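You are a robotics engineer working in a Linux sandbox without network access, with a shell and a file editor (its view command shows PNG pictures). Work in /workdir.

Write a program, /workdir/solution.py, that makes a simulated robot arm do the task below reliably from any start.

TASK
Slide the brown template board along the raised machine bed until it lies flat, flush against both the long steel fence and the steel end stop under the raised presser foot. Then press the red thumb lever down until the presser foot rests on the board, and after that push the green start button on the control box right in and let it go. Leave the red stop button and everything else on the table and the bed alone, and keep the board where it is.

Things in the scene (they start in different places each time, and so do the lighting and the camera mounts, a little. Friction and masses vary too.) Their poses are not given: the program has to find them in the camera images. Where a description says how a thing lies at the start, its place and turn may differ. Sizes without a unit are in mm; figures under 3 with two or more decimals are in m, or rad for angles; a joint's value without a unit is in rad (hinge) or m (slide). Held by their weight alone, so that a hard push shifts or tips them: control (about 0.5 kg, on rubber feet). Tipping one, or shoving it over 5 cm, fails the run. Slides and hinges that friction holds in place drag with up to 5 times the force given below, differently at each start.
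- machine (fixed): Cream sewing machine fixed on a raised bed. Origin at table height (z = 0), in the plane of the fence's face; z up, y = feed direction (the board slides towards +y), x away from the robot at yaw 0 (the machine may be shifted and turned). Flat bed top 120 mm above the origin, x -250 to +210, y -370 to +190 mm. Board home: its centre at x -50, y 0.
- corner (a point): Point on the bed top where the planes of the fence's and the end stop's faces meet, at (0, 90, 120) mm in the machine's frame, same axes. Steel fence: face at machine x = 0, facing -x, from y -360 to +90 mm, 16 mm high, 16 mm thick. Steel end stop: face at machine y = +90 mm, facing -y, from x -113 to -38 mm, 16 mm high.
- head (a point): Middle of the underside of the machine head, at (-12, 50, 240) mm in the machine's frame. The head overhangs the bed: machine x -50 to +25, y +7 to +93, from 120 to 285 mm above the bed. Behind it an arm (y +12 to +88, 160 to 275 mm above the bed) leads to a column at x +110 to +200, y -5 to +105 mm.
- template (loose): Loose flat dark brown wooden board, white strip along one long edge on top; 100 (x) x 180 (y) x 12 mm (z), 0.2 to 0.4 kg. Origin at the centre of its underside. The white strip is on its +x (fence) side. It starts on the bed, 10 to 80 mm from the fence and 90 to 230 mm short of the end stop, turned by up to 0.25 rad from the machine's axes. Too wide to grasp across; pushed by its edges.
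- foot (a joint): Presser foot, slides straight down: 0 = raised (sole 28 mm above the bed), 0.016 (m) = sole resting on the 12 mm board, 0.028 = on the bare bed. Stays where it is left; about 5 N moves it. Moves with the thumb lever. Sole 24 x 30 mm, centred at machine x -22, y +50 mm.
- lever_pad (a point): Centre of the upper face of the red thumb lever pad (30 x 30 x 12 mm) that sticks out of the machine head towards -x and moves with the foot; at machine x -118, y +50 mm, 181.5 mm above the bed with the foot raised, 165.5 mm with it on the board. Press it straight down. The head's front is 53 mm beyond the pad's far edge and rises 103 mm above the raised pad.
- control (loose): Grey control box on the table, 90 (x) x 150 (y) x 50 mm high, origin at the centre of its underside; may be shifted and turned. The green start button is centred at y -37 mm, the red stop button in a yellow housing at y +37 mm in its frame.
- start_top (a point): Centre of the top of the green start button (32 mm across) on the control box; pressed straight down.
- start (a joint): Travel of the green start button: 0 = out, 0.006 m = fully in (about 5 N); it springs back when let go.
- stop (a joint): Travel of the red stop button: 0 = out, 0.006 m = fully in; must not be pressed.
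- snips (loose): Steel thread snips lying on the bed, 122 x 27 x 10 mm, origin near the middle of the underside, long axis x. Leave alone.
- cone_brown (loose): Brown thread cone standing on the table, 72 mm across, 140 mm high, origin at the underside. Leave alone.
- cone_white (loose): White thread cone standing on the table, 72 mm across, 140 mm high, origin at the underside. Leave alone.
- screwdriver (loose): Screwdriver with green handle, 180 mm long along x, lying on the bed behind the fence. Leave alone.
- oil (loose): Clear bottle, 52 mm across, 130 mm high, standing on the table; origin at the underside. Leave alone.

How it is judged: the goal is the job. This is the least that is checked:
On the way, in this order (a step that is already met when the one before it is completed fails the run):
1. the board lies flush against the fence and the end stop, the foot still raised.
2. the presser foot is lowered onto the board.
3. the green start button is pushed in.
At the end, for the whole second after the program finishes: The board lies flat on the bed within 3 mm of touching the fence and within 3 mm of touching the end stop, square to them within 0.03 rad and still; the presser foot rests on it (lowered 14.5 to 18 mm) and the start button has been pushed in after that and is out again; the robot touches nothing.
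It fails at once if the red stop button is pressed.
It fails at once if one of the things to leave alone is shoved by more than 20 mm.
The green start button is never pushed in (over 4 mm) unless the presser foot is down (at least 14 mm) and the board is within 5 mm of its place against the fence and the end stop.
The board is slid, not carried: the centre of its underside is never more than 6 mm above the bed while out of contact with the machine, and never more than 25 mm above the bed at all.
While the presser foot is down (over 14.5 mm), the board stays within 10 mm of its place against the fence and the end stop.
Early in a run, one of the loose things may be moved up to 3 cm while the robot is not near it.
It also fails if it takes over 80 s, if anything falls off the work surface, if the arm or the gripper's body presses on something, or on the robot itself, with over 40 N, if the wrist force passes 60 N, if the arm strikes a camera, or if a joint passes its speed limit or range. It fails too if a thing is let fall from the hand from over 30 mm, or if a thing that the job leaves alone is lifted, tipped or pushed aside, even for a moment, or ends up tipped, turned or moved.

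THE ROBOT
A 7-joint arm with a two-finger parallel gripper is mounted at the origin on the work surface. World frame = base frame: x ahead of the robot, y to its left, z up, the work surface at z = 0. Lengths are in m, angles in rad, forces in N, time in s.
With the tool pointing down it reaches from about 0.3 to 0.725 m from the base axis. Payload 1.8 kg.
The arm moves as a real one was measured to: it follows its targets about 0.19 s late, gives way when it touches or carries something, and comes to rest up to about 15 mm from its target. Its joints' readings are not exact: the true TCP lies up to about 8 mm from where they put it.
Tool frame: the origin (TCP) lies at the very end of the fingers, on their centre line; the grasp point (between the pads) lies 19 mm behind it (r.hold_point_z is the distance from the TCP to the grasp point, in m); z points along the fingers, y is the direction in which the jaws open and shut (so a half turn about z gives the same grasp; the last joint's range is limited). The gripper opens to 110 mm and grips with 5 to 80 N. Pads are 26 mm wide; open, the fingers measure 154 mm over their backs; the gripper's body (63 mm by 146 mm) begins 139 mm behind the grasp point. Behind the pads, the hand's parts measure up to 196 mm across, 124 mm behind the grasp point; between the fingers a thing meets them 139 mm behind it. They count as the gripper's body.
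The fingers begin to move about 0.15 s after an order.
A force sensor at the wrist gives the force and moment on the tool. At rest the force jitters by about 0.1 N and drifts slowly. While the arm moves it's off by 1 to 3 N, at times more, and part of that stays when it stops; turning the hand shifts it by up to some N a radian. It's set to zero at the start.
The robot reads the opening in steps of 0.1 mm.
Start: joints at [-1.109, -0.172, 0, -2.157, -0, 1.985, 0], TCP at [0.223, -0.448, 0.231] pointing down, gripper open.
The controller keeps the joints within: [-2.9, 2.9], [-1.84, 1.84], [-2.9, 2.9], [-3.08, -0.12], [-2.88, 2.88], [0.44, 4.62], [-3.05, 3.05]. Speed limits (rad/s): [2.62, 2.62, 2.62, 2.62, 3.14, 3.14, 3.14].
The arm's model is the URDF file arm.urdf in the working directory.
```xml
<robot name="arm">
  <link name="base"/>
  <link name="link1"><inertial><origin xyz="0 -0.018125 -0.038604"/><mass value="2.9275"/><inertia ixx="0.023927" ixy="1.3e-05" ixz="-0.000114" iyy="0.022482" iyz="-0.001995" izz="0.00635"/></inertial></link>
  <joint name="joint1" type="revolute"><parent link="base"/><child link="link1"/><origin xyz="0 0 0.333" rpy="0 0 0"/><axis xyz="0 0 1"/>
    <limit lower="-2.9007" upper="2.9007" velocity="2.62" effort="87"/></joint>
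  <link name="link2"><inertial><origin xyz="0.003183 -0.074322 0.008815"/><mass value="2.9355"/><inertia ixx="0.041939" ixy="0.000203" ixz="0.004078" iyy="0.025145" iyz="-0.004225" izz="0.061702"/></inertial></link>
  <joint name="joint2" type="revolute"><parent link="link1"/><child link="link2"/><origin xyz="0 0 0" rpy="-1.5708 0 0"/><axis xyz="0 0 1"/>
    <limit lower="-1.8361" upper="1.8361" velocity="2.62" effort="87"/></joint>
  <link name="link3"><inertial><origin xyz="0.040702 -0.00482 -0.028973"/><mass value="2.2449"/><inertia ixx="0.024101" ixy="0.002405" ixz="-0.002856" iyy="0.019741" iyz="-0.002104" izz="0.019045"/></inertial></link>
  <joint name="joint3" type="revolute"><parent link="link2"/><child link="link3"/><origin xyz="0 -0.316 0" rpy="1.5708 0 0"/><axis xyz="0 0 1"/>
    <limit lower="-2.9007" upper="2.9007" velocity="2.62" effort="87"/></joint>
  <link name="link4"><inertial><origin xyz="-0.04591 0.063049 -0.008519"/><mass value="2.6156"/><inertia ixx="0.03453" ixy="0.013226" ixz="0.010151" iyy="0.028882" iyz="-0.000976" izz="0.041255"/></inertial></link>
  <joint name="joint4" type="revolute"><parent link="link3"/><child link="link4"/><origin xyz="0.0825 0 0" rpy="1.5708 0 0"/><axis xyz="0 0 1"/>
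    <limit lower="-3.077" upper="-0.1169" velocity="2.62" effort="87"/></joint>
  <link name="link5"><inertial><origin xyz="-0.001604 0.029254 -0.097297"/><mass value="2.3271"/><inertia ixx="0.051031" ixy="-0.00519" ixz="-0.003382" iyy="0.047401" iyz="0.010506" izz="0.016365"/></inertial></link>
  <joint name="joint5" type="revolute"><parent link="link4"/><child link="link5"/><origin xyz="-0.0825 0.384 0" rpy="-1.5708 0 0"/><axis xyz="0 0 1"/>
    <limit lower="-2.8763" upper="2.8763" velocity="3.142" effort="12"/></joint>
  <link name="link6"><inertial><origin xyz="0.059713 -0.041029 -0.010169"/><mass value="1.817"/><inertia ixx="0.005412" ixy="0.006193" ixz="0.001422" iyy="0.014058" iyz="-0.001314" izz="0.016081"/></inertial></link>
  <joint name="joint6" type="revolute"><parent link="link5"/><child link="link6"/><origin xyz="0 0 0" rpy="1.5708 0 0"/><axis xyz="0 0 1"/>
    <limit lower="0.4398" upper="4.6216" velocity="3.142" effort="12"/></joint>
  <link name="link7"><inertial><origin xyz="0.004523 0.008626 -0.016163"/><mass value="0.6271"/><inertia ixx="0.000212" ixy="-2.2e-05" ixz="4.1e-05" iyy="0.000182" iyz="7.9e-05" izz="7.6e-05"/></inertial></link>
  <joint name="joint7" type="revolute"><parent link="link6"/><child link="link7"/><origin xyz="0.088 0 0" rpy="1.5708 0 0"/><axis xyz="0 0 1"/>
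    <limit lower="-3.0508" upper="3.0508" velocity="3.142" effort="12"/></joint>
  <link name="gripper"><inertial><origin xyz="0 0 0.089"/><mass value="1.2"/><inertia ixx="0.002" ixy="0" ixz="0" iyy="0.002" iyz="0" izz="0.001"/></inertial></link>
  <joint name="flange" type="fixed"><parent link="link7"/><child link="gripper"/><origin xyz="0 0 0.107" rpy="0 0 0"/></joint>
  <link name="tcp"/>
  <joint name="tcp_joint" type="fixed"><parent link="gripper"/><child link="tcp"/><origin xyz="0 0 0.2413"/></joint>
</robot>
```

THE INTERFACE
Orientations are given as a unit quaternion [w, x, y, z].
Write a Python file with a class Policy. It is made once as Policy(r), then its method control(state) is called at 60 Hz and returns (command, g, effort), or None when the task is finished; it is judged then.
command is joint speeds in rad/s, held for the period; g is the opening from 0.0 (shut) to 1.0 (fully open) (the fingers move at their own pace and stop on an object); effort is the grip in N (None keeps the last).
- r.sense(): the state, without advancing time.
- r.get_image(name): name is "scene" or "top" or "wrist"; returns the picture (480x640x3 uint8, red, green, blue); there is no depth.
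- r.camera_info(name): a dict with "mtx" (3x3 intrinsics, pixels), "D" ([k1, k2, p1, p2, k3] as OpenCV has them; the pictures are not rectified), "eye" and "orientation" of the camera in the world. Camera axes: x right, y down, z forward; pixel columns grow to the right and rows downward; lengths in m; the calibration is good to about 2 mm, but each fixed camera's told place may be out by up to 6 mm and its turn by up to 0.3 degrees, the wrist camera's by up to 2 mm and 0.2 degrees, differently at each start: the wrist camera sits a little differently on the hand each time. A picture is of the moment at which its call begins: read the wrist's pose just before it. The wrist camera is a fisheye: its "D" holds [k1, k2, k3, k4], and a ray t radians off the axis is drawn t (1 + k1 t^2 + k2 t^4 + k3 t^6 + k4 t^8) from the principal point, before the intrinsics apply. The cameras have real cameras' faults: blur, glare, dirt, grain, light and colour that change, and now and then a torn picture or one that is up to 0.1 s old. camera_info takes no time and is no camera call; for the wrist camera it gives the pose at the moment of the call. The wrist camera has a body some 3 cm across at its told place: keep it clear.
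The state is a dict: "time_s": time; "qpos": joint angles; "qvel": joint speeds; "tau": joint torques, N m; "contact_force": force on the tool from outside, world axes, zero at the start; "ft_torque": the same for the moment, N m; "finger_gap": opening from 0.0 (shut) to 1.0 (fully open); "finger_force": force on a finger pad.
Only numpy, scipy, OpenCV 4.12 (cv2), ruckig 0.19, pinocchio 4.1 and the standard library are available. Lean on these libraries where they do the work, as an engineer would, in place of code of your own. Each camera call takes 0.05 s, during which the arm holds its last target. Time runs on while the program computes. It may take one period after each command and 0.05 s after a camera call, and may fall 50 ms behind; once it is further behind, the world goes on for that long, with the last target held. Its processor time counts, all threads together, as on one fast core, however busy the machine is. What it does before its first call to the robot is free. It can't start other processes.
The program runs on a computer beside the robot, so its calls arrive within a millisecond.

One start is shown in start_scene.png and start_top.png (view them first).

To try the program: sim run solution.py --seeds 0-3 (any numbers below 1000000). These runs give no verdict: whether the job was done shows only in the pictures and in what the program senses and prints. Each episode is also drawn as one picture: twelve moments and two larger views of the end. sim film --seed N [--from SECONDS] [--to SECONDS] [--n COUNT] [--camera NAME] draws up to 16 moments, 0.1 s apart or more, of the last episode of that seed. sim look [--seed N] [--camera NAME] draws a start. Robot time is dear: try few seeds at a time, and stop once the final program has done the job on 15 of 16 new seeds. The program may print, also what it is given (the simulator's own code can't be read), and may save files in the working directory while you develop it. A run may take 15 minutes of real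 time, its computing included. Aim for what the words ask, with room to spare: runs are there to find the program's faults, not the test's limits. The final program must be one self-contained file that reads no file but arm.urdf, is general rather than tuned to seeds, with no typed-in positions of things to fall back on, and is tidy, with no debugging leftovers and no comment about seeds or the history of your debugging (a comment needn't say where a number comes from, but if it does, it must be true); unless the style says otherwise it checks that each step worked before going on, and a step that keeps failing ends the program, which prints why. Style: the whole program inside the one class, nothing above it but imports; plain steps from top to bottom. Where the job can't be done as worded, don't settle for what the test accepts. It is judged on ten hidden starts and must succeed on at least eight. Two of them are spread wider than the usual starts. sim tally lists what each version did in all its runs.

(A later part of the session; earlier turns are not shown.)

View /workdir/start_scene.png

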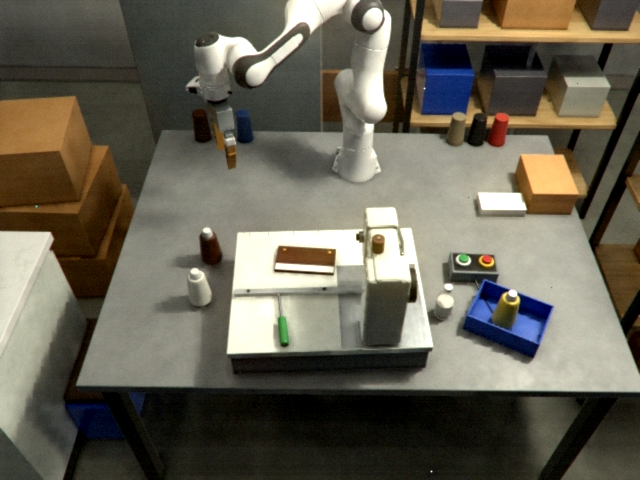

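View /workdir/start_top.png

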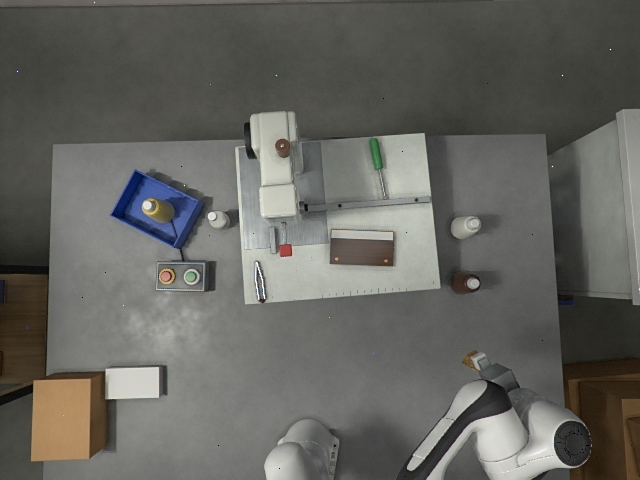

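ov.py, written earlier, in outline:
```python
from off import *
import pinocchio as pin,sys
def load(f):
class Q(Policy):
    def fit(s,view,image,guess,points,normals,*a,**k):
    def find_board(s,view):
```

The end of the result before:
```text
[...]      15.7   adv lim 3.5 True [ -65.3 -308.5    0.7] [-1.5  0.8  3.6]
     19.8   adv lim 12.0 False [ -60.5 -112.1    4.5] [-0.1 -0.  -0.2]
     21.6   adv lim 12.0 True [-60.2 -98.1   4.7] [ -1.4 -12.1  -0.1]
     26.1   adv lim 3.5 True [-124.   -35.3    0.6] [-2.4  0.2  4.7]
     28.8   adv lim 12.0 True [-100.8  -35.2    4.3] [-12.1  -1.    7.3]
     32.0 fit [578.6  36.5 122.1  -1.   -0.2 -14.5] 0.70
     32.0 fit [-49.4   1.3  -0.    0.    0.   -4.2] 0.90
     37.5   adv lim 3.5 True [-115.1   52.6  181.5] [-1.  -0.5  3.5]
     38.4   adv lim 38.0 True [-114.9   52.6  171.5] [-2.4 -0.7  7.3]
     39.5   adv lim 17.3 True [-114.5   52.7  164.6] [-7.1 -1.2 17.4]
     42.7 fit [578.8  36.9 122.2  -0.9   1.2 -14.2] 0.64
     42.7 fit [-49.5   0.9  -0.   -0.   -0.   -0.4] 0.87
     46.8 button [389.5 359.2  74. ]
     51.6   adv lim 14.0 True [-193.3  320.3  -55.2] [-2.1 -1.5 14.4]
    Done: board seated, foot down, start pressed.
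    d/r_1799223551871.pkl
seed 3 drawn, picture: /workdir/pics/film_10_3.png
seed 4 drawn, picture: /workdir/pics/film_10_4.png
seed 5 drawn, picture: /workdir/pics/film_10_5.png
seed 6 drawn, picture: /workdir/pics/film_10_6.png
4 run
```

```bash
cd /workdir; cat > ov2.py <<'E'
from ov import *
rows=[]
for f in sys.argv[1:]:
    print(f);p,out=replay(f); L,pics=load(f)
    row=[]
    for v,b in out[-2:]:
        res=.0004
        grid=np.moveaxis(np.mgrid[.03:-.13:-res,.12:-.12:-res,.012:.0121],0,-1)[:,:,0]
        pl=p.sample(v,v['image'],grid);im=np.exp(pl)-8; im=np.uint8(np.clip(im*220/np.percentile(im,90),0,255))[...,::-1].copy()
        for x in (-.1,-.027,0):
            for y in np.linspace(-.09,.09,5): cv2.drawMarker(im,(round((.12-y)/res),round((.03-x)/res)),(0,255,0),0,7)
        row.append(cv2.resize(im,(600,400)))
    row.append(cv2.resize(pics[0][3][100:340,130:490,::-1],(600,400),interpolation=cv2.INTER_CUBIC))
    rows.append(np.hstack(row))
cv2.imwrite('d/a.png',np.vstack(rows))
E
python3 ov2.py d/r_1799223552394.pkl d/r_1799223551295.pkl d/r_1799223551871.pkl
```

View /workdir/d/a.png

```bash
cd /workdir; sim film --seed 4 --from 18 --to 40 --n 12 --camera wrist
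```

```text
d/r_1799223552394.pkl
  fit [656.7 111.9 120.    0.    0.  -72.1] 0.86  | -0.2 (0.96) | -0.2 (0.74) | -0.7 (0.91) | -1.1 (0.91)
  fit [657.1 115.8 122.7  -4.2  -7.  -42.2] 0.72  | 0.0 (0.85) | 0.3 (0.60) | 0.0 (0.96) | 0.0 (0.58)
  fit [-113.9 -210.4   -0.     0.    -0.  -141.8] 1.00  | 0.3 (1.00) | 0.3 (1.00) | -0.6 (1.00) | -0.6 (1.00)
  fit [659.8 110.1 121.7   0.3   0.2 -72.1] 0.69  | 0.3 (0.76) | 0.0 (0.73) | 0.0 (0.96) | -0.2 (0.58)
  fit [ -50.  -206.1   -0.     0.    -0.    -3.2] 0.98  | 0.0 (1.00) | 0.0 (0.98) | -0.2 (1.00) | -0.9 (1.00)
  fit [659.9 110.  121.9   0.1  -0.8 -72. ] 0.73  | 0.0 (0.85) | 0.5 (0.64) | 0.0 (0.98) | 0.0 (0.62)
  fit [-50.2   1.6   0.    0.   -0.   11.8] 0.97  | 0.0 (1.00) | 0.1 (0.93) | 0.3 (1.00) | 0.3 (0.94)
  fit [659.9 109.9 121.8  -0.3  -0.7 -72.1] 0.64  | 0.0 (0.82) | 0.0 (0.69) | 0.0 (0.98) | -0.5 (0.22)
  fit [-50.2   1.6   0.    0.    0.   13.4] 0.88  | 0.0 (1.00) | 0.0 (0.73) | 1.0 (0.94) | 0.4 (0.94)
d/r_1799223551295.pkl
  fit [598.5  10.4 120.    0.    0.  -51.6] 0.58  | -0.5 (1.00) | -2.2 (0.33) | -3.5 (0.05) | -0.6 (1.00)
  fit [601.3  11.  119.3  -7.6  -5.  -14.4] 0.69  | 0.3 (0.78) | 0.0 (0.58) | 0.0 (0.96) | 0.0 (0.62)
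  fit [ -96.3 -127.5   -0.     0.    -0.   -20.4] 1.00  | -0.2 (1.00) | -0.5 (1.00) | -0.6 (1.00) | -0.7 (1.00)
  fit [605.3   4.3 119.4   0.1  -1.  -51.4] 0.66  | 0.3 (0.71) | 0.3 (0.58) | 0.0 (0.96) | 0.0 (0.67)
  fit [ -48.9 -126.7   -0.     0.    -0.    -4.2] 1.00  | -0.2 (1.00) | -0.5 (1.00) | -0.2 (1.00) | -0.4 (1.00)
  fit [605.2   4.4 119.2  -0.4  -0.9 -52. ] 0.69  | 0.0 (0.80) | 0.3 (0.56) | 0.0 (0.96) | 0.0 (0.64)
  fit [-48.8   1.1  -0.   -0.   -0.   -1.5] 0.98  | -0.5 (1.00) | -0.5 (0.93) | -0.1 (1.00) | -0.4 (1.00)
  fit [605.2   4.4 119.2  -1.    0.1 -51.6] 0.61  | 0.0 (0.80) | 0.0 (0.55) | -0.2 (0.96) | 0.8 (0.33)
  fit [-48.8   1.   -0.   -0.   -0.   -1.7] 0.93  | -0.2 (1.00) | -0.5 (0.82) | -0.2 (1.00) | -0.5 (1.00)
d/r_1799223551871.pkl
  fit [574.2  40.2 120.    0.   -0.  -14.1] 0.89  | -0.2 (1.00) | -0.5 (0.81) | -0.7 (0.91) | -0.7 (0.95)
  fit [575.7  41.5 122.4  -6.5  -5.2  13.3] 0.71  | 0.0 (0.80) | -0.2 (0.62) | -0.2 (0.93) | 0.0 (0.58)
  fit [-105.2 -195.9   -0.     0.    -0.   -93.2] 0.93  | -0.2 (0.95) | -0.2 (0.93) | -0.2 (1.00) | -0.6 (0.81)
  fit [578.6  36.8 122.3   0.3  -0.9 -13.5] 0.68  | 0.0 (0.73) | 0.0 (0.65) | 0.0 (0.93) | -0.2 (0.62)
  fit [ -49.6 -193.5   -0.     0.    -0.    -0.5] 0.94  | -0.2 (1.00) | -0.2 (0.91) | -0.7 (1.00) | -0.7 (1.00)
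  fit [578.5  36.6 122.   -0.3   0.  -14.2] 0.69  | 0.0 (0.78) | -0.2 (0.60) | 0.0 (0.93) | 0.0 (0.67)
  fit [-49.3   1.3  -0.    0.   -0.   -4.5] 0.92  | -0.2 (0.80) | -0.2 (0.98) | 0.3 (1.00) | 0.3 (1.00)
  fit [578.3  36.8 121.5  -0.3   2.1 -14.4] 0.62  | 0.0 (0.82) | 0.3 (0.64) | 0.0 (0.93) | -0.5 (0.42)
  fit [-49.5   1.1  -0.   -0.   -0.   -1.5] 0.87  | -0.2 (0.84) | -0.2 (0.82) | -0.2 (1.00) | -0.1 (1.00)
```

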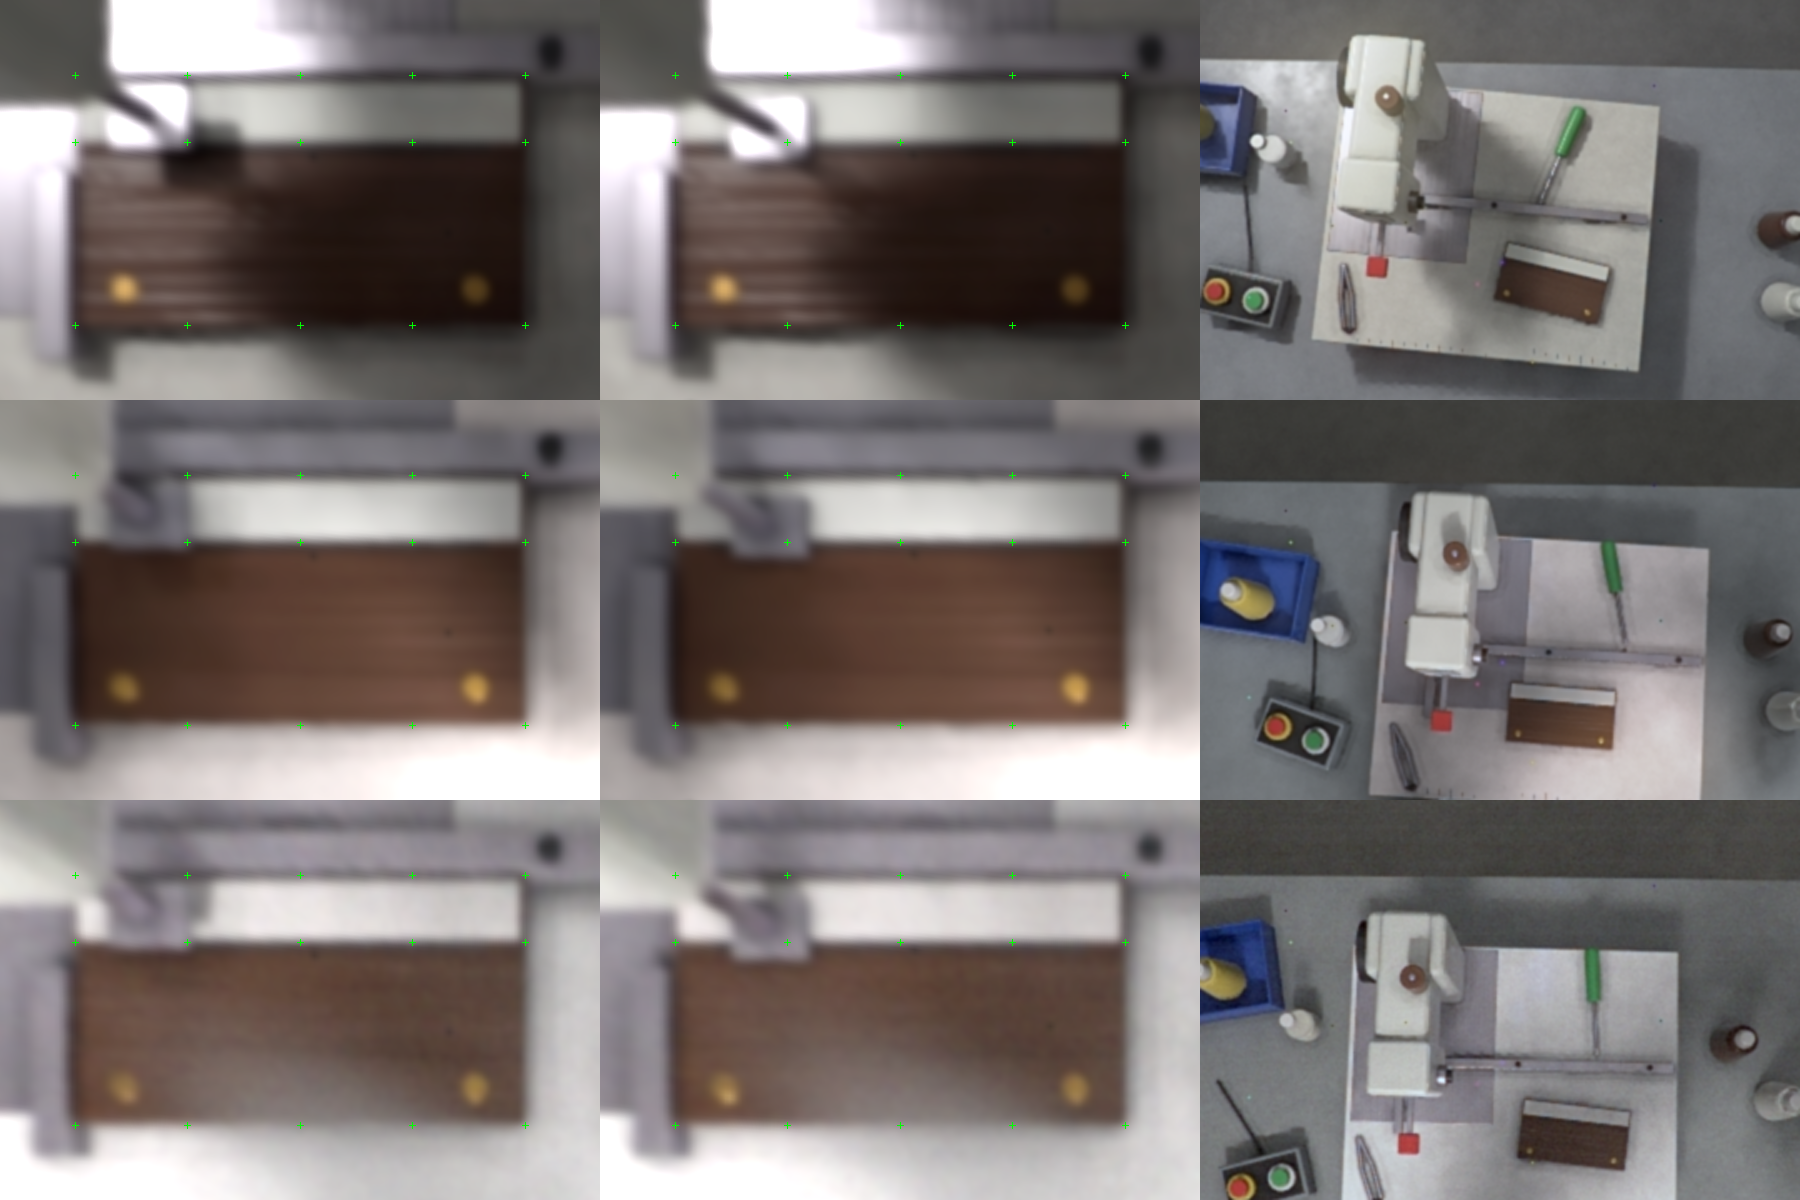

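```text
picture: /workdir/pics/part_0_4.png
```

View /workdir/pics/part_0_4.png

```bash
cd /workdir; cat solution.py
```

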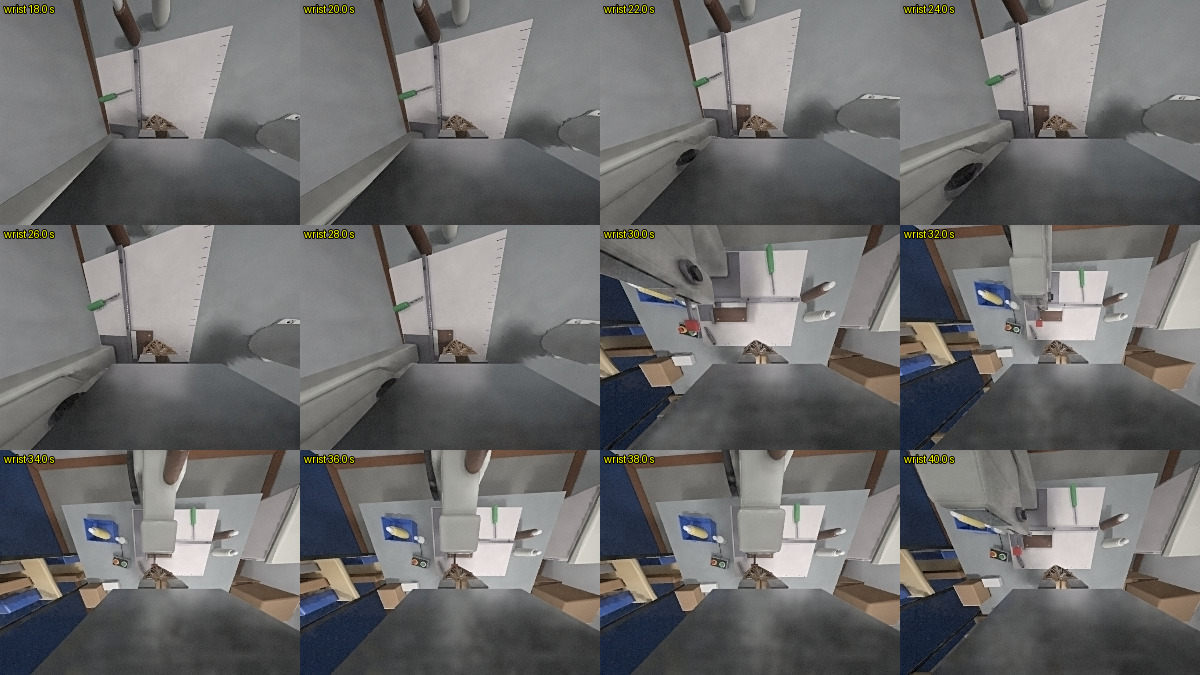

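```text
from collections import deque

import cv2
import numpy as np
import pinocchio as pin
import ruckig
from scipy.optimize import least_squares
from scipy.spatial.transform import Rotation


class Policy:
    """Seats the template board, lowers the presser foot and presses start.

    The steps are generators that yield one command per period. Lengths are in m.
    A pose is [x, y, z, roll, pitch, yaw]. The machine's frame has its origin on the bed top.
    """

    DT = 1 / 60
    TRIES = 3

    # The scene. Rectangles are (x0, x1, y0, y1).
    BED_HEIGHT = 0.120
    BED = (-0.250, 0.210, -0.370, 0.190)
    BOARD = (0.100, 0.180, 0.012)
    BROWN = (-0.0495, 0.0205, -0.0895, 0.0895)  # the part of the board's top that looks brown
    HOME = np.array([-0.050, 0.0])
    PAD = np.array([-0.118, 0.050, 0.1815])
    FOOT_TRAVEL = 0.016
    BUTTON_HEIGHT = 0.074                     # rough: the true height is found by touch
    BUTTON_SPACING = 0.074
    BUTTON_TRAVEL = 0.006

    # The hand.
    FINGER = 0.011                            # half the width of a fingertip
    CAMERA = np.array([0.074, 0.021, 0.0])    # wrist camera's offset from the TCP, seen from above
    LEAN = 0.25                               # tilt that keeps the hand clear of the machine head
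    HOVER = 0.035                             # fingertips over the bed between pushes
    SKIM = 0.004                              # fingertips over the bed while pushing
    SEAT_FORCE = 12.0

    # How the arm follows its targets, fitted to logged moves: a delay, then springs and dampers
    # at the joints and at the flange, against the joints' friction.
    DELAY = 5                                 # periods
    JOINT_SPRING = np.diag([37.0, 37.0, 70.0, 27.0, 55.0, 30.0, 9.0])
    JOINT_DAMPER = np.diag([5.9, 9.1, 8.8, 6.4, 6.0, 2.5, 1.2])
    FLANGE_SPRING = np.diag([415.0] * 3 + [17.0] * 3)
    FLANGE_DAMPER = np.diag([35.0] * 3 + [2.2] * 3)
    FRICTION = np.array([0.8, 1.1, 0.8, 0.85, 1.0, 0.85, 0.35])
    KP, KI = 0.6, 3.0                         # feedback on the joints' errors

    def __init__(self, r):
        self.model = pin.buildModelFromUrdf("arm.urdf")
        self.data = self.model.createData()
        self.tcp_frame, self.flange_frame = self.model.getFrameId("tcp"), self.model.getFrameId("gripper")
        self.r = r
        self.state = r.sense()
        self.q_target = self.state["qpos"].copy()
        self.q_refs = deque([self.state["qpos"].copy()] * (self.DELAY + 1), self.DELAY + 1)
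        self.integral, self.free_integral = np.zeros(7), np.zeros(7)
        tool = self.tool(self.q_target)
        self.ref = np.r_[tool.translation, pin.rpy.matrixToRpy(tool.rotation)[2], 0.0]  # x, y, z, yaw, lean
        self.opening = 0.0
        self.tare = np.zeros(3)
        self.machine = self.button = self.last_free = None
        self.pad_top = 0.0
        self.skew = np.eye(3)                 # turns the hand as the joints tell it into the hand as it is
        self.steps = self.job()

    def control(self, state):
        self.state = state
        try:
            return next(self.steps, None)
        except RuntimeError as why:
            print("Stopped:", why)
            return None

    # ------------------------------------------------------------------ the job

    def job(self):
        yield from self.repeat(self.find_machine, "the machine was not found")
        yield from self.repeat(self.find_control, "the control box was not found")
        yield from self.seat_board()
        yield from self.move(self.on_bed([-0.20, -0.08, 0.22]))
        yield from self.repeat(self.lower_foot, "the presser foot did not come to rest on the board")
        yield from self.confirm_board()
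        yield from self.go_round_lever()
        yield from self.repeat(self.press_start, "the start button did not go right in")
        print("Done: board seated, foot down, start pressed.")

    def repeat(self, step, complaint):
        for _ in range(self.TRIES):
            if (yield from step()):
                return
        raise RuntimeError(complaint)

    def find_machine(self):
        """Swings the bed's outline about each red square until it matches the top picture."""
        view = yield from self.look("top")
        points, normals = self.outline(self.BED, 0.02)
        best, guess = 0.0, None
        for pad, _ in self.blobs(view, "red", self.BED_HEIGHT + self.PAD[2], (0.030, 0.030))[:6]:
            for yaw in np.arange(-0.8, 0.8, 0.015):
                pose = np.r_[pad - self.place([0, 0, 0, 0, 0, yaw], self.PAD), 0, 0, yaw]
                inside = self.sample(view, view["grey"], self.place(pose, points - 0.01 * normals))
                outside = self.sample(view, view["grey"], self.place(pose, points + 0.01 * normals))
                score = np.clip(inside - outside, -0.15, 0.15).mean()
                if score > best:
                    best, guess = score, pose
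        if guess is None:
            return False
        spread = [0.02, 0.02, 1e-5, 1e-5, 1e-5, 0.05]
        self.machine, share = self.fit(view, np.exp(view["grey"]), guess, points, normals, spread)
        return share > 0.45

    def find_control(self):
        for camera in ("top", "scene"):
            self.button = self.find_button((yield from self.look(camera)))
            if self.button is not None:
                return True
        return False

    def seat_board(self):
        board = yield from self.survey()
        for _ in range(self.TRIES):
            if board[1] < -0.06:
                yield from self.push_to_fence(board)
                board = yield from self.survey()
                if not self.at_fence(board, 0.008, 0.06):
                    continue
            at_stop = yield from self.push_to_stop(board)
            at_fence = yield from self.nudge_to_fence()
            board = yield from self.survey()
            if at_stop and at_fence and self.at_home(board):
                return
        raise RuntimeError("the board would not lie flush against the fence and the end stop")

    def push_to_fence(self, board):
        """Two spread fingers on the long edge square the board and bring it to the fence."""
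        self.opening = 0.65
        y = min(board[1], -0.09)
        corners = self.place(board, [[-0.05, -0.06, 0], [-0.05, 0.06, 0]])
        start = np.array([corners[:, 0].min() - self.FINGER - 0.012, y])
        end = np.array([-self.BOARD[0] - self.FINGER, y])
        return (yield from self.push(start, end, turn=0.0, lean=0.0))

    def push_to_stop(self, board):
        """Shut fingers push the rear edge off centre and slantwise, which keeps the board on the fence."""
        self.opening = 0.0
        start = np.array([board[0] - 0.016, board[1] - self.BOARD[1] / 2 - self.FINGER - 0.014])
        end = np.array([self.HOME[0] - 0.010, -self.BOARD[1] / 2 - self.FINGER])
        return (yield from self.push(start, end, turn=-np.pi / 2, lean=self.LEAN))

    def nudge_to_fence(self):
        """Closes any gap that the slide has left at the fence."""
        end = np.array([-self.BOARD[0] - 0.001, -0.035])
        return (yield from self.push(end - [0.022, 0], end, turn=-np.pi / 2, lean=self.LEAN))

    def push(self, start, end, turn, lean):
        """Feels for the bed at start and skims towards end. True if the board stalls about there."""
        along = np.r_[end - start, 0] / np.linalg.norm(end - start)
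        yield from self.move(self.on_bed([*start, self.HOVER], turn, lean))
        yield from self.move(self.on_bed([*start, 0.016], turn, lean), 0.1)
        yield from self.settle()
        if not (yield from self.advance(self.on_bed([*start, -0.015], turn, lean), 0.02, 3.5)):
            raise RuntimeError("the fingers did not find the bed")
        floor = self.tcp()[2] - self.machine[2]
        if floor > 0.008:
            yield from self.release([0, 0, self.HOVER])
            return False
        yield from self.release([0, 0, self.SKIM])
        yield from self.settle()
        end = np.r_[end, floor + self.SKIM]
        stalled = False
        if np.linalg.norm(end[:2] - start) > 0.03:
            stalled = yield from self.advance(self.on_bed(end - 0.012 * along, turn, lean), 0.06, self.SEAT_FORCE)
        if not stalled:
            stalled = yield from self.advance(self.on_bed(end + 0.025 * along, turn, lean), 0.015, self.SEAT_FORCE)
        miss = (self.frame(self.machine).actInv(self.tcp()) - end) @ along
        yield from self.release(-0.012 * self.frame(self.machine).rotation @ along)
        yield from self.move(self.ref + [0, 0, self.HOVER, 0, 0], 0.15)
        return stalled and abs(miss) < 0.010

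    def at_fence(self, board, gap, skew):
        return -gap < board[0] - self.HOME[0] < 0.006 and abs(board[5]) < skew

    def at_home(self, board):
        return self.at_fence(board, 0.003, 0.025) and -0.003 < board[1] - self.HOME[1] < 0.006

    def lower_foot(self):
        """Presses the lever until it stalls, well above its own drag. True if it went down by the foot's travel."""
        pad = self.place(self.machine, self.PAD)
        yield from self.move(self.on_bed(self.PAD - self.CAMERA + [0, 0, 0.04]))
        view = yield from self.look("wrist")
        seen = [p for p, _ in self.blobs(view, "red", pad[2], (0.030, 0.030)) if np.linalg.norm(p - pad) < 0.02]
        if not seen:
            return False
        yield from self.move(self.goal(seen[0] + [0, 0, 0.015]), 0.15)
        yield from self.settle()
        below = self.goal(seen[0] - [0, 0, 0.07])
        yield from self.advance(below, 0.015, 3.5)
        self.pad_top = max(self.pad_top, self.tcp()[2])
        yield from self.advance(below, 0.012, 38.0, lambda: self.pad_top - self.tcp()[2] > 0.010)
        stalled = yield from self.advance(below, 0.010, min(self.force()[2] + 10.0, 42.0))
        travel = self.pad_top - self.tcp()[2]
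        yield from self.release([0, 0, 0.04])
        return stalled and abs(travel - self.FOOT_TRAVEL) < 0.004

    def confirm_board(self):
        yield from self.move(self.on_bed([-0.19, -0.06, 0.21]))
        if not self.at_home((yield from self.survey())):
            raise RuntimeError("the board moved while the foot came down")

    def go_round_lever(self):
        yield from self.move(self.on_bed([-0.23, -0.08, 0.23]))
        yield from self.move(self.on_bed([-0.23, 0.20, 0.23]))

    def press_start(self):
        """Presses the green button until it stalls. True if it gave way first, as the box itself would not."""
        spot = self.button - self.frame(self.machine).rotation @ self.CAMERA
        yield from self.move(self.goal(spot + [0, 0, 0.11]))
        button = self.find_button((yield from self.look("wrist")))
        if button is None:
            return False
        self.button = button
        yield from self.move(self.goal(button + [0, 0, 0.06]))
        yield from self.move(self.goal(button + [0, 0, 0.015]), 0.15)
        yield from self.settle()
        stalled = yield from self.advance(self.goal(button - [0, 0, 0.04]), 0.012, 14.0)
        travel = self.last_free[2] - self.tcp()[2]
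        bottom = self.tcp()[2]
        yield from self.release([0, 0, 0.08])
        yield from self.settle()
        return stalled and travel > self.BUTTON_TRAVEL / 2 and bottom > button[2] - 0.02

    # ------------------------------------------------------------------ seeing

    def survey(self):
        """Looks over the bed, updates the machine's pose and returns the board's pose in its frame."""
        for attempt in range(self.TRIES):
            yield from self.move(self.on_bed([-0.19, -0.13 - 0.03 * attempt, 0.11]))
            view = yield from self.look("wrist")
            board = self.read_bed(view)
            if board is not None:
                return board
        raise RuntimeError("the board was not found on the bed")

    def read_bed(self, view):
        points, normals = self.outline(self.BED, 0.01)
        spread = [0.02, 0.02, 0.01, 0.02, 0.02, 0.04]
        seen, share = self.fit(view, np.exp(view["grey"]), self.machine, points, normals, spread)
        if share < 0.35:
            return None
        # The bed is level and the top camera has given its yaw, so any other turn seen here is the hand's own.
        turn = self.frame(self.machine).rotation @ self.frame(seen).rotation.T
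        self.skew = turn @ self.skew
        self.machine[:3] = self.tcp() + turn @ (seen[:3] - self.tcp())
        return self.find_board(dict(view, pose=self.frame(seen).inverse() * view["pose"]))

    def find_board(self, view):
        """Matches a dark, reddish rectangle to a plan view of the bed, then fits its edges."""
        cell, top = 0.002, self.BOARD[2]
        grid = np.moveaxis(np.mgrid[-0.27:0.07:cell, -0.42:0.14:cell, top:top + cell / 2:cell], 0, -1)[:, :, 0]
        plan = self.sample(view, view["image"], grid)
        brownness = np.clip(plan[..., 0] - plan[..., 1], 0, 0.3) - 0.3 * plan.mean(2)
        x0, x1, y0, y1 = self.BROWN
        patch = np.moveaxis(np.mgrid[-45:36, -57:58, 0:1], 0, -1)[:, :, 0] * cell
        best, guess = -1.0, None
        for yaw in np.arange(-0.56, 0.57, 0.04):
            x, y, _ = np.moveaxis(self.place([0, 0, 0, 0, 0, -yaw], patch), -1, 0)
            outside = np.max([x0 - x, x - x1, y0 - y, y - y1], axis=0)
            band = np.float32(-np.sign(outside) * (np.abs(outside) < 0.010))
            band[band > 0] /= (band > 0).sum()
            band[band < 0] /= (band < 0).sum()
            _, score, _, (column, row) = cv2.minMaxLoc(cv2.matchTemplate(brownness, band, cv2.TM_CCORR))
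            if score > best:
                best, guess = score, np.r_[(grid[row, column] - patch[0, 0])[:2], 0, 0, 0, yaw]
        points, normals = self.outline(self.BROWN, 0.004)
        # Where a side of the board faces the camera, the brown area ends at its foot.
        eye = self.frame(guess).actInv(view["pose"].translation)
        facing = (((eye - points) * normals).sum(1) > 0) & (normals[:, 0] < 0.5)
        points[:, 2] = np.where(facing, 0.0, top)
        red, green, _ = cv2.split(np.exp(view["image"] / 2))
        board, share = self.fit(view, red - green, guess, points, normals, [0.02, 0.02, 1e-5, 1e-5, 1e-5, 0.2], 0.012)
        return board if share > 0.45 else None

    def find_button(self, view):
        """The green disc that has a red one beside it."""
        reds = [p for p, _ in self.blobs(view, "red", self.BUTTON_HEIGHT, (0.034, 0.034))]
        for green, _ in self.blobs(view, "green", self.BUTTON_HEIGHT, (0.032, 0.032)):
            if green[0] > 0 and any(abs(np.linalg.norm(green - red) - self.BUTTON_SPACING) < 0.012 for red in reds):
                return green
        return None

    def look(self, name):
        """The median of three pictures taken at rest, white-balanced and on a log scale."""
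        yield from self.settle()
        info = self.r.camera_info(name)
        image = np.sort([self.r.get_image(name) for _ in range(3)], axis=0)[1]
        image = np.log(cv2.GaussianBlur(image.astype(np.float32), (0, 0), 0.7) + 8)
        sparse = image[::8, ::8].reshape(-1, 3)
        image -= np.median(sparse - sparse[:, 1:2], axis=0)
        rotation = Rotation.from_quat(info["orientation"], scalar_first=True).as_matrix()
        pose = pin.SE3(rotation, info["eye"])
        if name == "wrist":
            pose = pin.SE3(self.skew, self.tcp() - self.skew @ self.tcp()) * pose
        return dict(image=image, grey=image.mean(2), mtx=info["mtx"], D=info["D"], pose=pose,
                    lens=cv2.fisheye if name == "wrist" else cv2)

    def blobs(self, view, colour, height, size):
        """(centre, yaw) of the patches of a colour that have about this size at this height, best first."""
        red, green, blue = cv2.split(view["image"])
        tint = red - green if colour == "red" else green - np.maximum(red, blue)
        eye, found = view["pose"].translation, []
        for level in (0.08, 0.13, 0.2, 0.3, 0.42, 0.56, 0.75):
            mask = cv2.morphologyEx(np.uint8(tint > level), cv2.MORPH_OPEN, np.ones((3, 3), np.uint8))
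            for contour in cv2.findContours(mask, cv2.RETR_EXTERNAL, cv2.CHAIN_APPROX_NONE)[0]:
                if not 16 < len(contour) < 800:
                    continue
                flat = view["lens"].undistortPoints(contour.astype(float), view["mtx"], view["D"])[:, 0]
                rays = np.c_[flat, np.ones(len(flat))] @ view["pose"].rotation.T
                rim = np.float32((eye + rays * (height - eye[2]) / rays[:, 2:])[:, :2] * 1000)
                _, sides, angle = cv2.minAreaRect(rim)
                moments = cv2.moments(rim)
                misfit = np.abs(np.sort(sides) / size / 1000 - 1).max()
                if misfit < 0.3 and moments["m00"] > 0.65 * sides[0] * sides[1]:
                    centre = np.array([moments["m10"], moments["m01"]]) / moments["m00"] / 1000
                    yaw = (np.radians(angle + 90 * (sides[0] > sides[1])) + np.pi / 2) % np.pi - np.pi / 2
                    found.append((misfit, np.r_[centre, height], yaw))
        distinct = []
        for _, centre, yaw in sorted(found, key=lambda blob: blob[0]):
            if all(np.linalg.norm(centre - other) > 0.015 for other, _ in distinct):
                distinct.append((centre, yaw))
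        return distinct

    @staticmethod
    def sample(view, image, points):
        """The image's values where the view shows the given points."""
        local = (points.reshape(-1, 1, 3) - view["pose"].translation) @ view["pose"].rotation
        pixels = view["lens"].projectPoints(local, np.zeros(3), np.zeros(3), view["mtx"], view["D"])[0]
        pixels = np.float32(pixels).reshape(len(points), -1, 2)
        return cv2.remap(image, pixels, None, cv2.INTER_LINEAR, borderMode=cv2.BORDER_REPLICATE)

    def fit(self, view, image, guess, points, normals, spread, reach=0.024):
        """Pulls an outline onto the edges of a shape that is bright in the image.

        Returns its pose, kept within about spread of the guess, and the share of it that matches.
        """
        pose = guess
        for span in (reach, reach / 2, 0.005):
            offsets = np.arange(-span, span + 1e-6, 0.0005)
            lines = self.place(pose, points[:, None] + offsets[:, None] * normals[:, None])
            shade = self.sample(view, image, lines)
            step = shade[:, :-6] - shade[:, 6:]
            good = step.max(1) > 0.15 * np.percentile(step.max(1), 75)
            if good.sum() < 10:
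                return guess, 0.0
            at, across = points[good], normals[good]
            edge = self.place(pose, at + offsets[3 + step[good].argmax(1), None] * across)

            def gaps(trial):
                frame = self.frame(trial)
                eye = frame.actInv(view["pose"].translation)
                rays = (edge - view["pose"].translation) @ frame.rotation
                return ((eye + rays * (at[:, 2:] - eye[2]) / rays[:, 2:] - at) * across).sum(1)

            scaled = least_squares(lambda u: np.r_[gaps(guess + u * spread) / 0.001, u], (pose - guess) / spread,
                                   loss="soft_l1" if span == reach else "cauchy", max_nfev=30).x
            pose = guess + scaled * spread
        return pose, (np.abs(gaps(pose)) < 0.002).sum() / len(points)

    @staticmethod
    def outline(rectangle, spacing):
        """Points along a rectangle's sides and their outward normals."""
        x0, x1, y0, y1 = rectangle
        xs, ys = np.arange(x0 + spacing, x1 - spacing / 2, spacing), np.arange(y0 + spacing, y1 - spacing / 2, spacing)
        rows = [[x, y, 0, n, 0, 0] for x, n in ((x0, -1), (x1, 1)) for y in ys]
        rows += [[x, y, 0, 0, n, 0] for y, n in ((y0, -1), (y1, 1)) for x in xs]
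        return np.hsplit(np.array(rows), 2)

    @staticmethod
    def frame(pose):
        pose = np.asarray(pose, float)
        return pin.SE3(pin.rpy.rpyToMatrix(pose[3:]), pose[:3])

    def place(self, pose, points):
        frame = self.frame(pose)
        return np.asarray(points) @ frame.rotation.T + frame.translation

    # ------------------------------------------------------------------ moving

    def on_bed(self, point, turn=0.0, lean=0.0):
        """The hand's goal for a point and a turn in the machine's frame."""
        return self.goal(self.place(self.machine, point), turn, lean)

    def goal(self, position, turn=0.0, lean=0.0):
        """The hand's goal for a position in the world and a turn from the machine's axes."""
        return np.r_[position, self.machine[5] + turn - pin.log3(self.skew)[2], lean]

    def move(self, goal, speed=0.3):
        """A straight move through free space."""
        self.tare = self.state["contact_force"]
        if (yield from self.glide(goal, speed, lambda: np.linalg.norm(self.force()) > 25.0)):
            raise RuntimeError("the hand ran into something")

    def advance(self, goal, speed, limit, far_enough=lambda: False):
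        """A straight move that stops, and returns True, once the force against it passes the limit."""
        against = (self.ref - goal)[:3] / np.linalg.norm((self.ref - goal)[:3])
        self.last_free = self.tcp()

        def stop():
            load = self.force() @ against
            if load < 1.2:
                self.last_free = self.tcp()
            return load > limit or far_enough()

        return (yield from self.glide(goal, speed, stop))

    def release(self, shift):
        """Lets go of the pressure and backs off from where the fingers are."""
        goal = np.r_[self.tcp() + shift, self.ref[3:]]
        self.integral = self.free_integral.copy()
        yield from self.glide(goal, 0.1, lambda: False)

    def glide(self, goal, speed, stop):
        plan, path = ruckig.InputParameter(5), ruckig.Trajectory(5)
        plan.current_position, plan.target_position = self.ref.tolist(), goal.tolist()
        plan.max_velocity = [speed] * 3 + [1.3, 0.6]
        plan.max_acceleration = [0.8] * 3 + [3.0, 1.5]
        plan.max_jerk = [4.0] * 3 + [15.0, 8.0]
        plan.synchronization = ruckig.Synchronization.Phase
        ruckig.Ruckig(5).calculate(plan, path)
        for t in np.arange(self.DT, path.duration + self.DT, self.DT):
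            if stop():
                return True
            self.ref = np.array(path.at_time(min(t, path.duration))[0])
            yield self.servo()
        return False

    def settle(self):
        """Waits for the arm to come to rest, then zeroes the force reading."""
        forces = []
        for _ in range(90):
            yield self.servo()
            still = np.abs(self.state["qvel"]).max() < 0.01
            forces = forces + [self.state["contact_force"]] if still else []
            if len(forces) == 10:
                break
        self.tare = np.mean(forces or [self.state["contact_force"]], axis=0)
        self.free_integral = self.integral.copy()

    def servo(self):
        """One period's command: leads the reference by what the motion takes, and corrects what is left."""
        q = self.solve_joints()
        speed = (q - self.q_refs[-1]) / self.DT
        acceleration = (q - 2 * self.q_refs[-1] + self.q_refs[-2]) / self.DT ** 2
        self.q_refs.append(q)
        jacobian = self.jacobian(q, self.flange_frame)
        spring = self.JOINT_SPRING + jacobian.T @ self.FLANGE_SPRING @ jacobian
        damper = self.JOINT_DAMPER + jacobian.T @ self.FLANGE_DAMPER @ jacobian
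        torque = (pin.crba(self.model, self.data, q) @ np.clip(acceleration, -4, 4) + damper @ speed
                  + self.FRICTION * np.tanh(speed / 0.003))
        behind = self.q_refs[0] - self.state["qpos"]
        self.integral += self.KI * behind * self.DT
        target = q + np.linalg.solve(spring, torque) + self.KP * behind + self.integral
        command = np.clip((target - self.q_target) / self.DT, -2.0, 2.0)
        self.q_target += command * self.DT
        return command, self.opening, 40.0

    def solve_joints(self):
        """The joint angles for the reference pose, with the third joint left where it is."""
        rotation = Rotation.from_euler("xz", [np.pi + self.ref[4], self.ref[3]]).as_matrix()
        q, used = self.q_refs[-1].copy(), [0, 1, 3, 4, 5, 6]
        for _ in range(3):
            tool = self.tool(q)
            error = np.r_[self.ref[:3] - tool.translation, pin.log3(rotation @ tool.rotation.T)]
            q[used] += np.linalg.solve(self.jacobian(q, self.tcp_frame)[:, used], error)
        room = np.minimum(q - self.model.lowerPositionLimit, self.model.upperPositionLimit - q)
        if room.min() < 0.1 or q[3] > -0.6:
            raise RuntimeError("a goal is out of the arm's reach")
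        return q

    def jacobian(self, q, frame):
        return pin.computeFrameJacobian(self.model, self.data, q, frame, pin.LOCAL_WORLD_ALIGNED)

    def tool(self, q):
        pin.framesForwardKinematics(self.model, self.data, q)
        return self.data.oMf[self.tcp_frame].copy()

    def tcp(self):
        return self.tool(self.state["qpos"]).translation

    def force(self):
        return self.state["contact_force"] - self.tare
```

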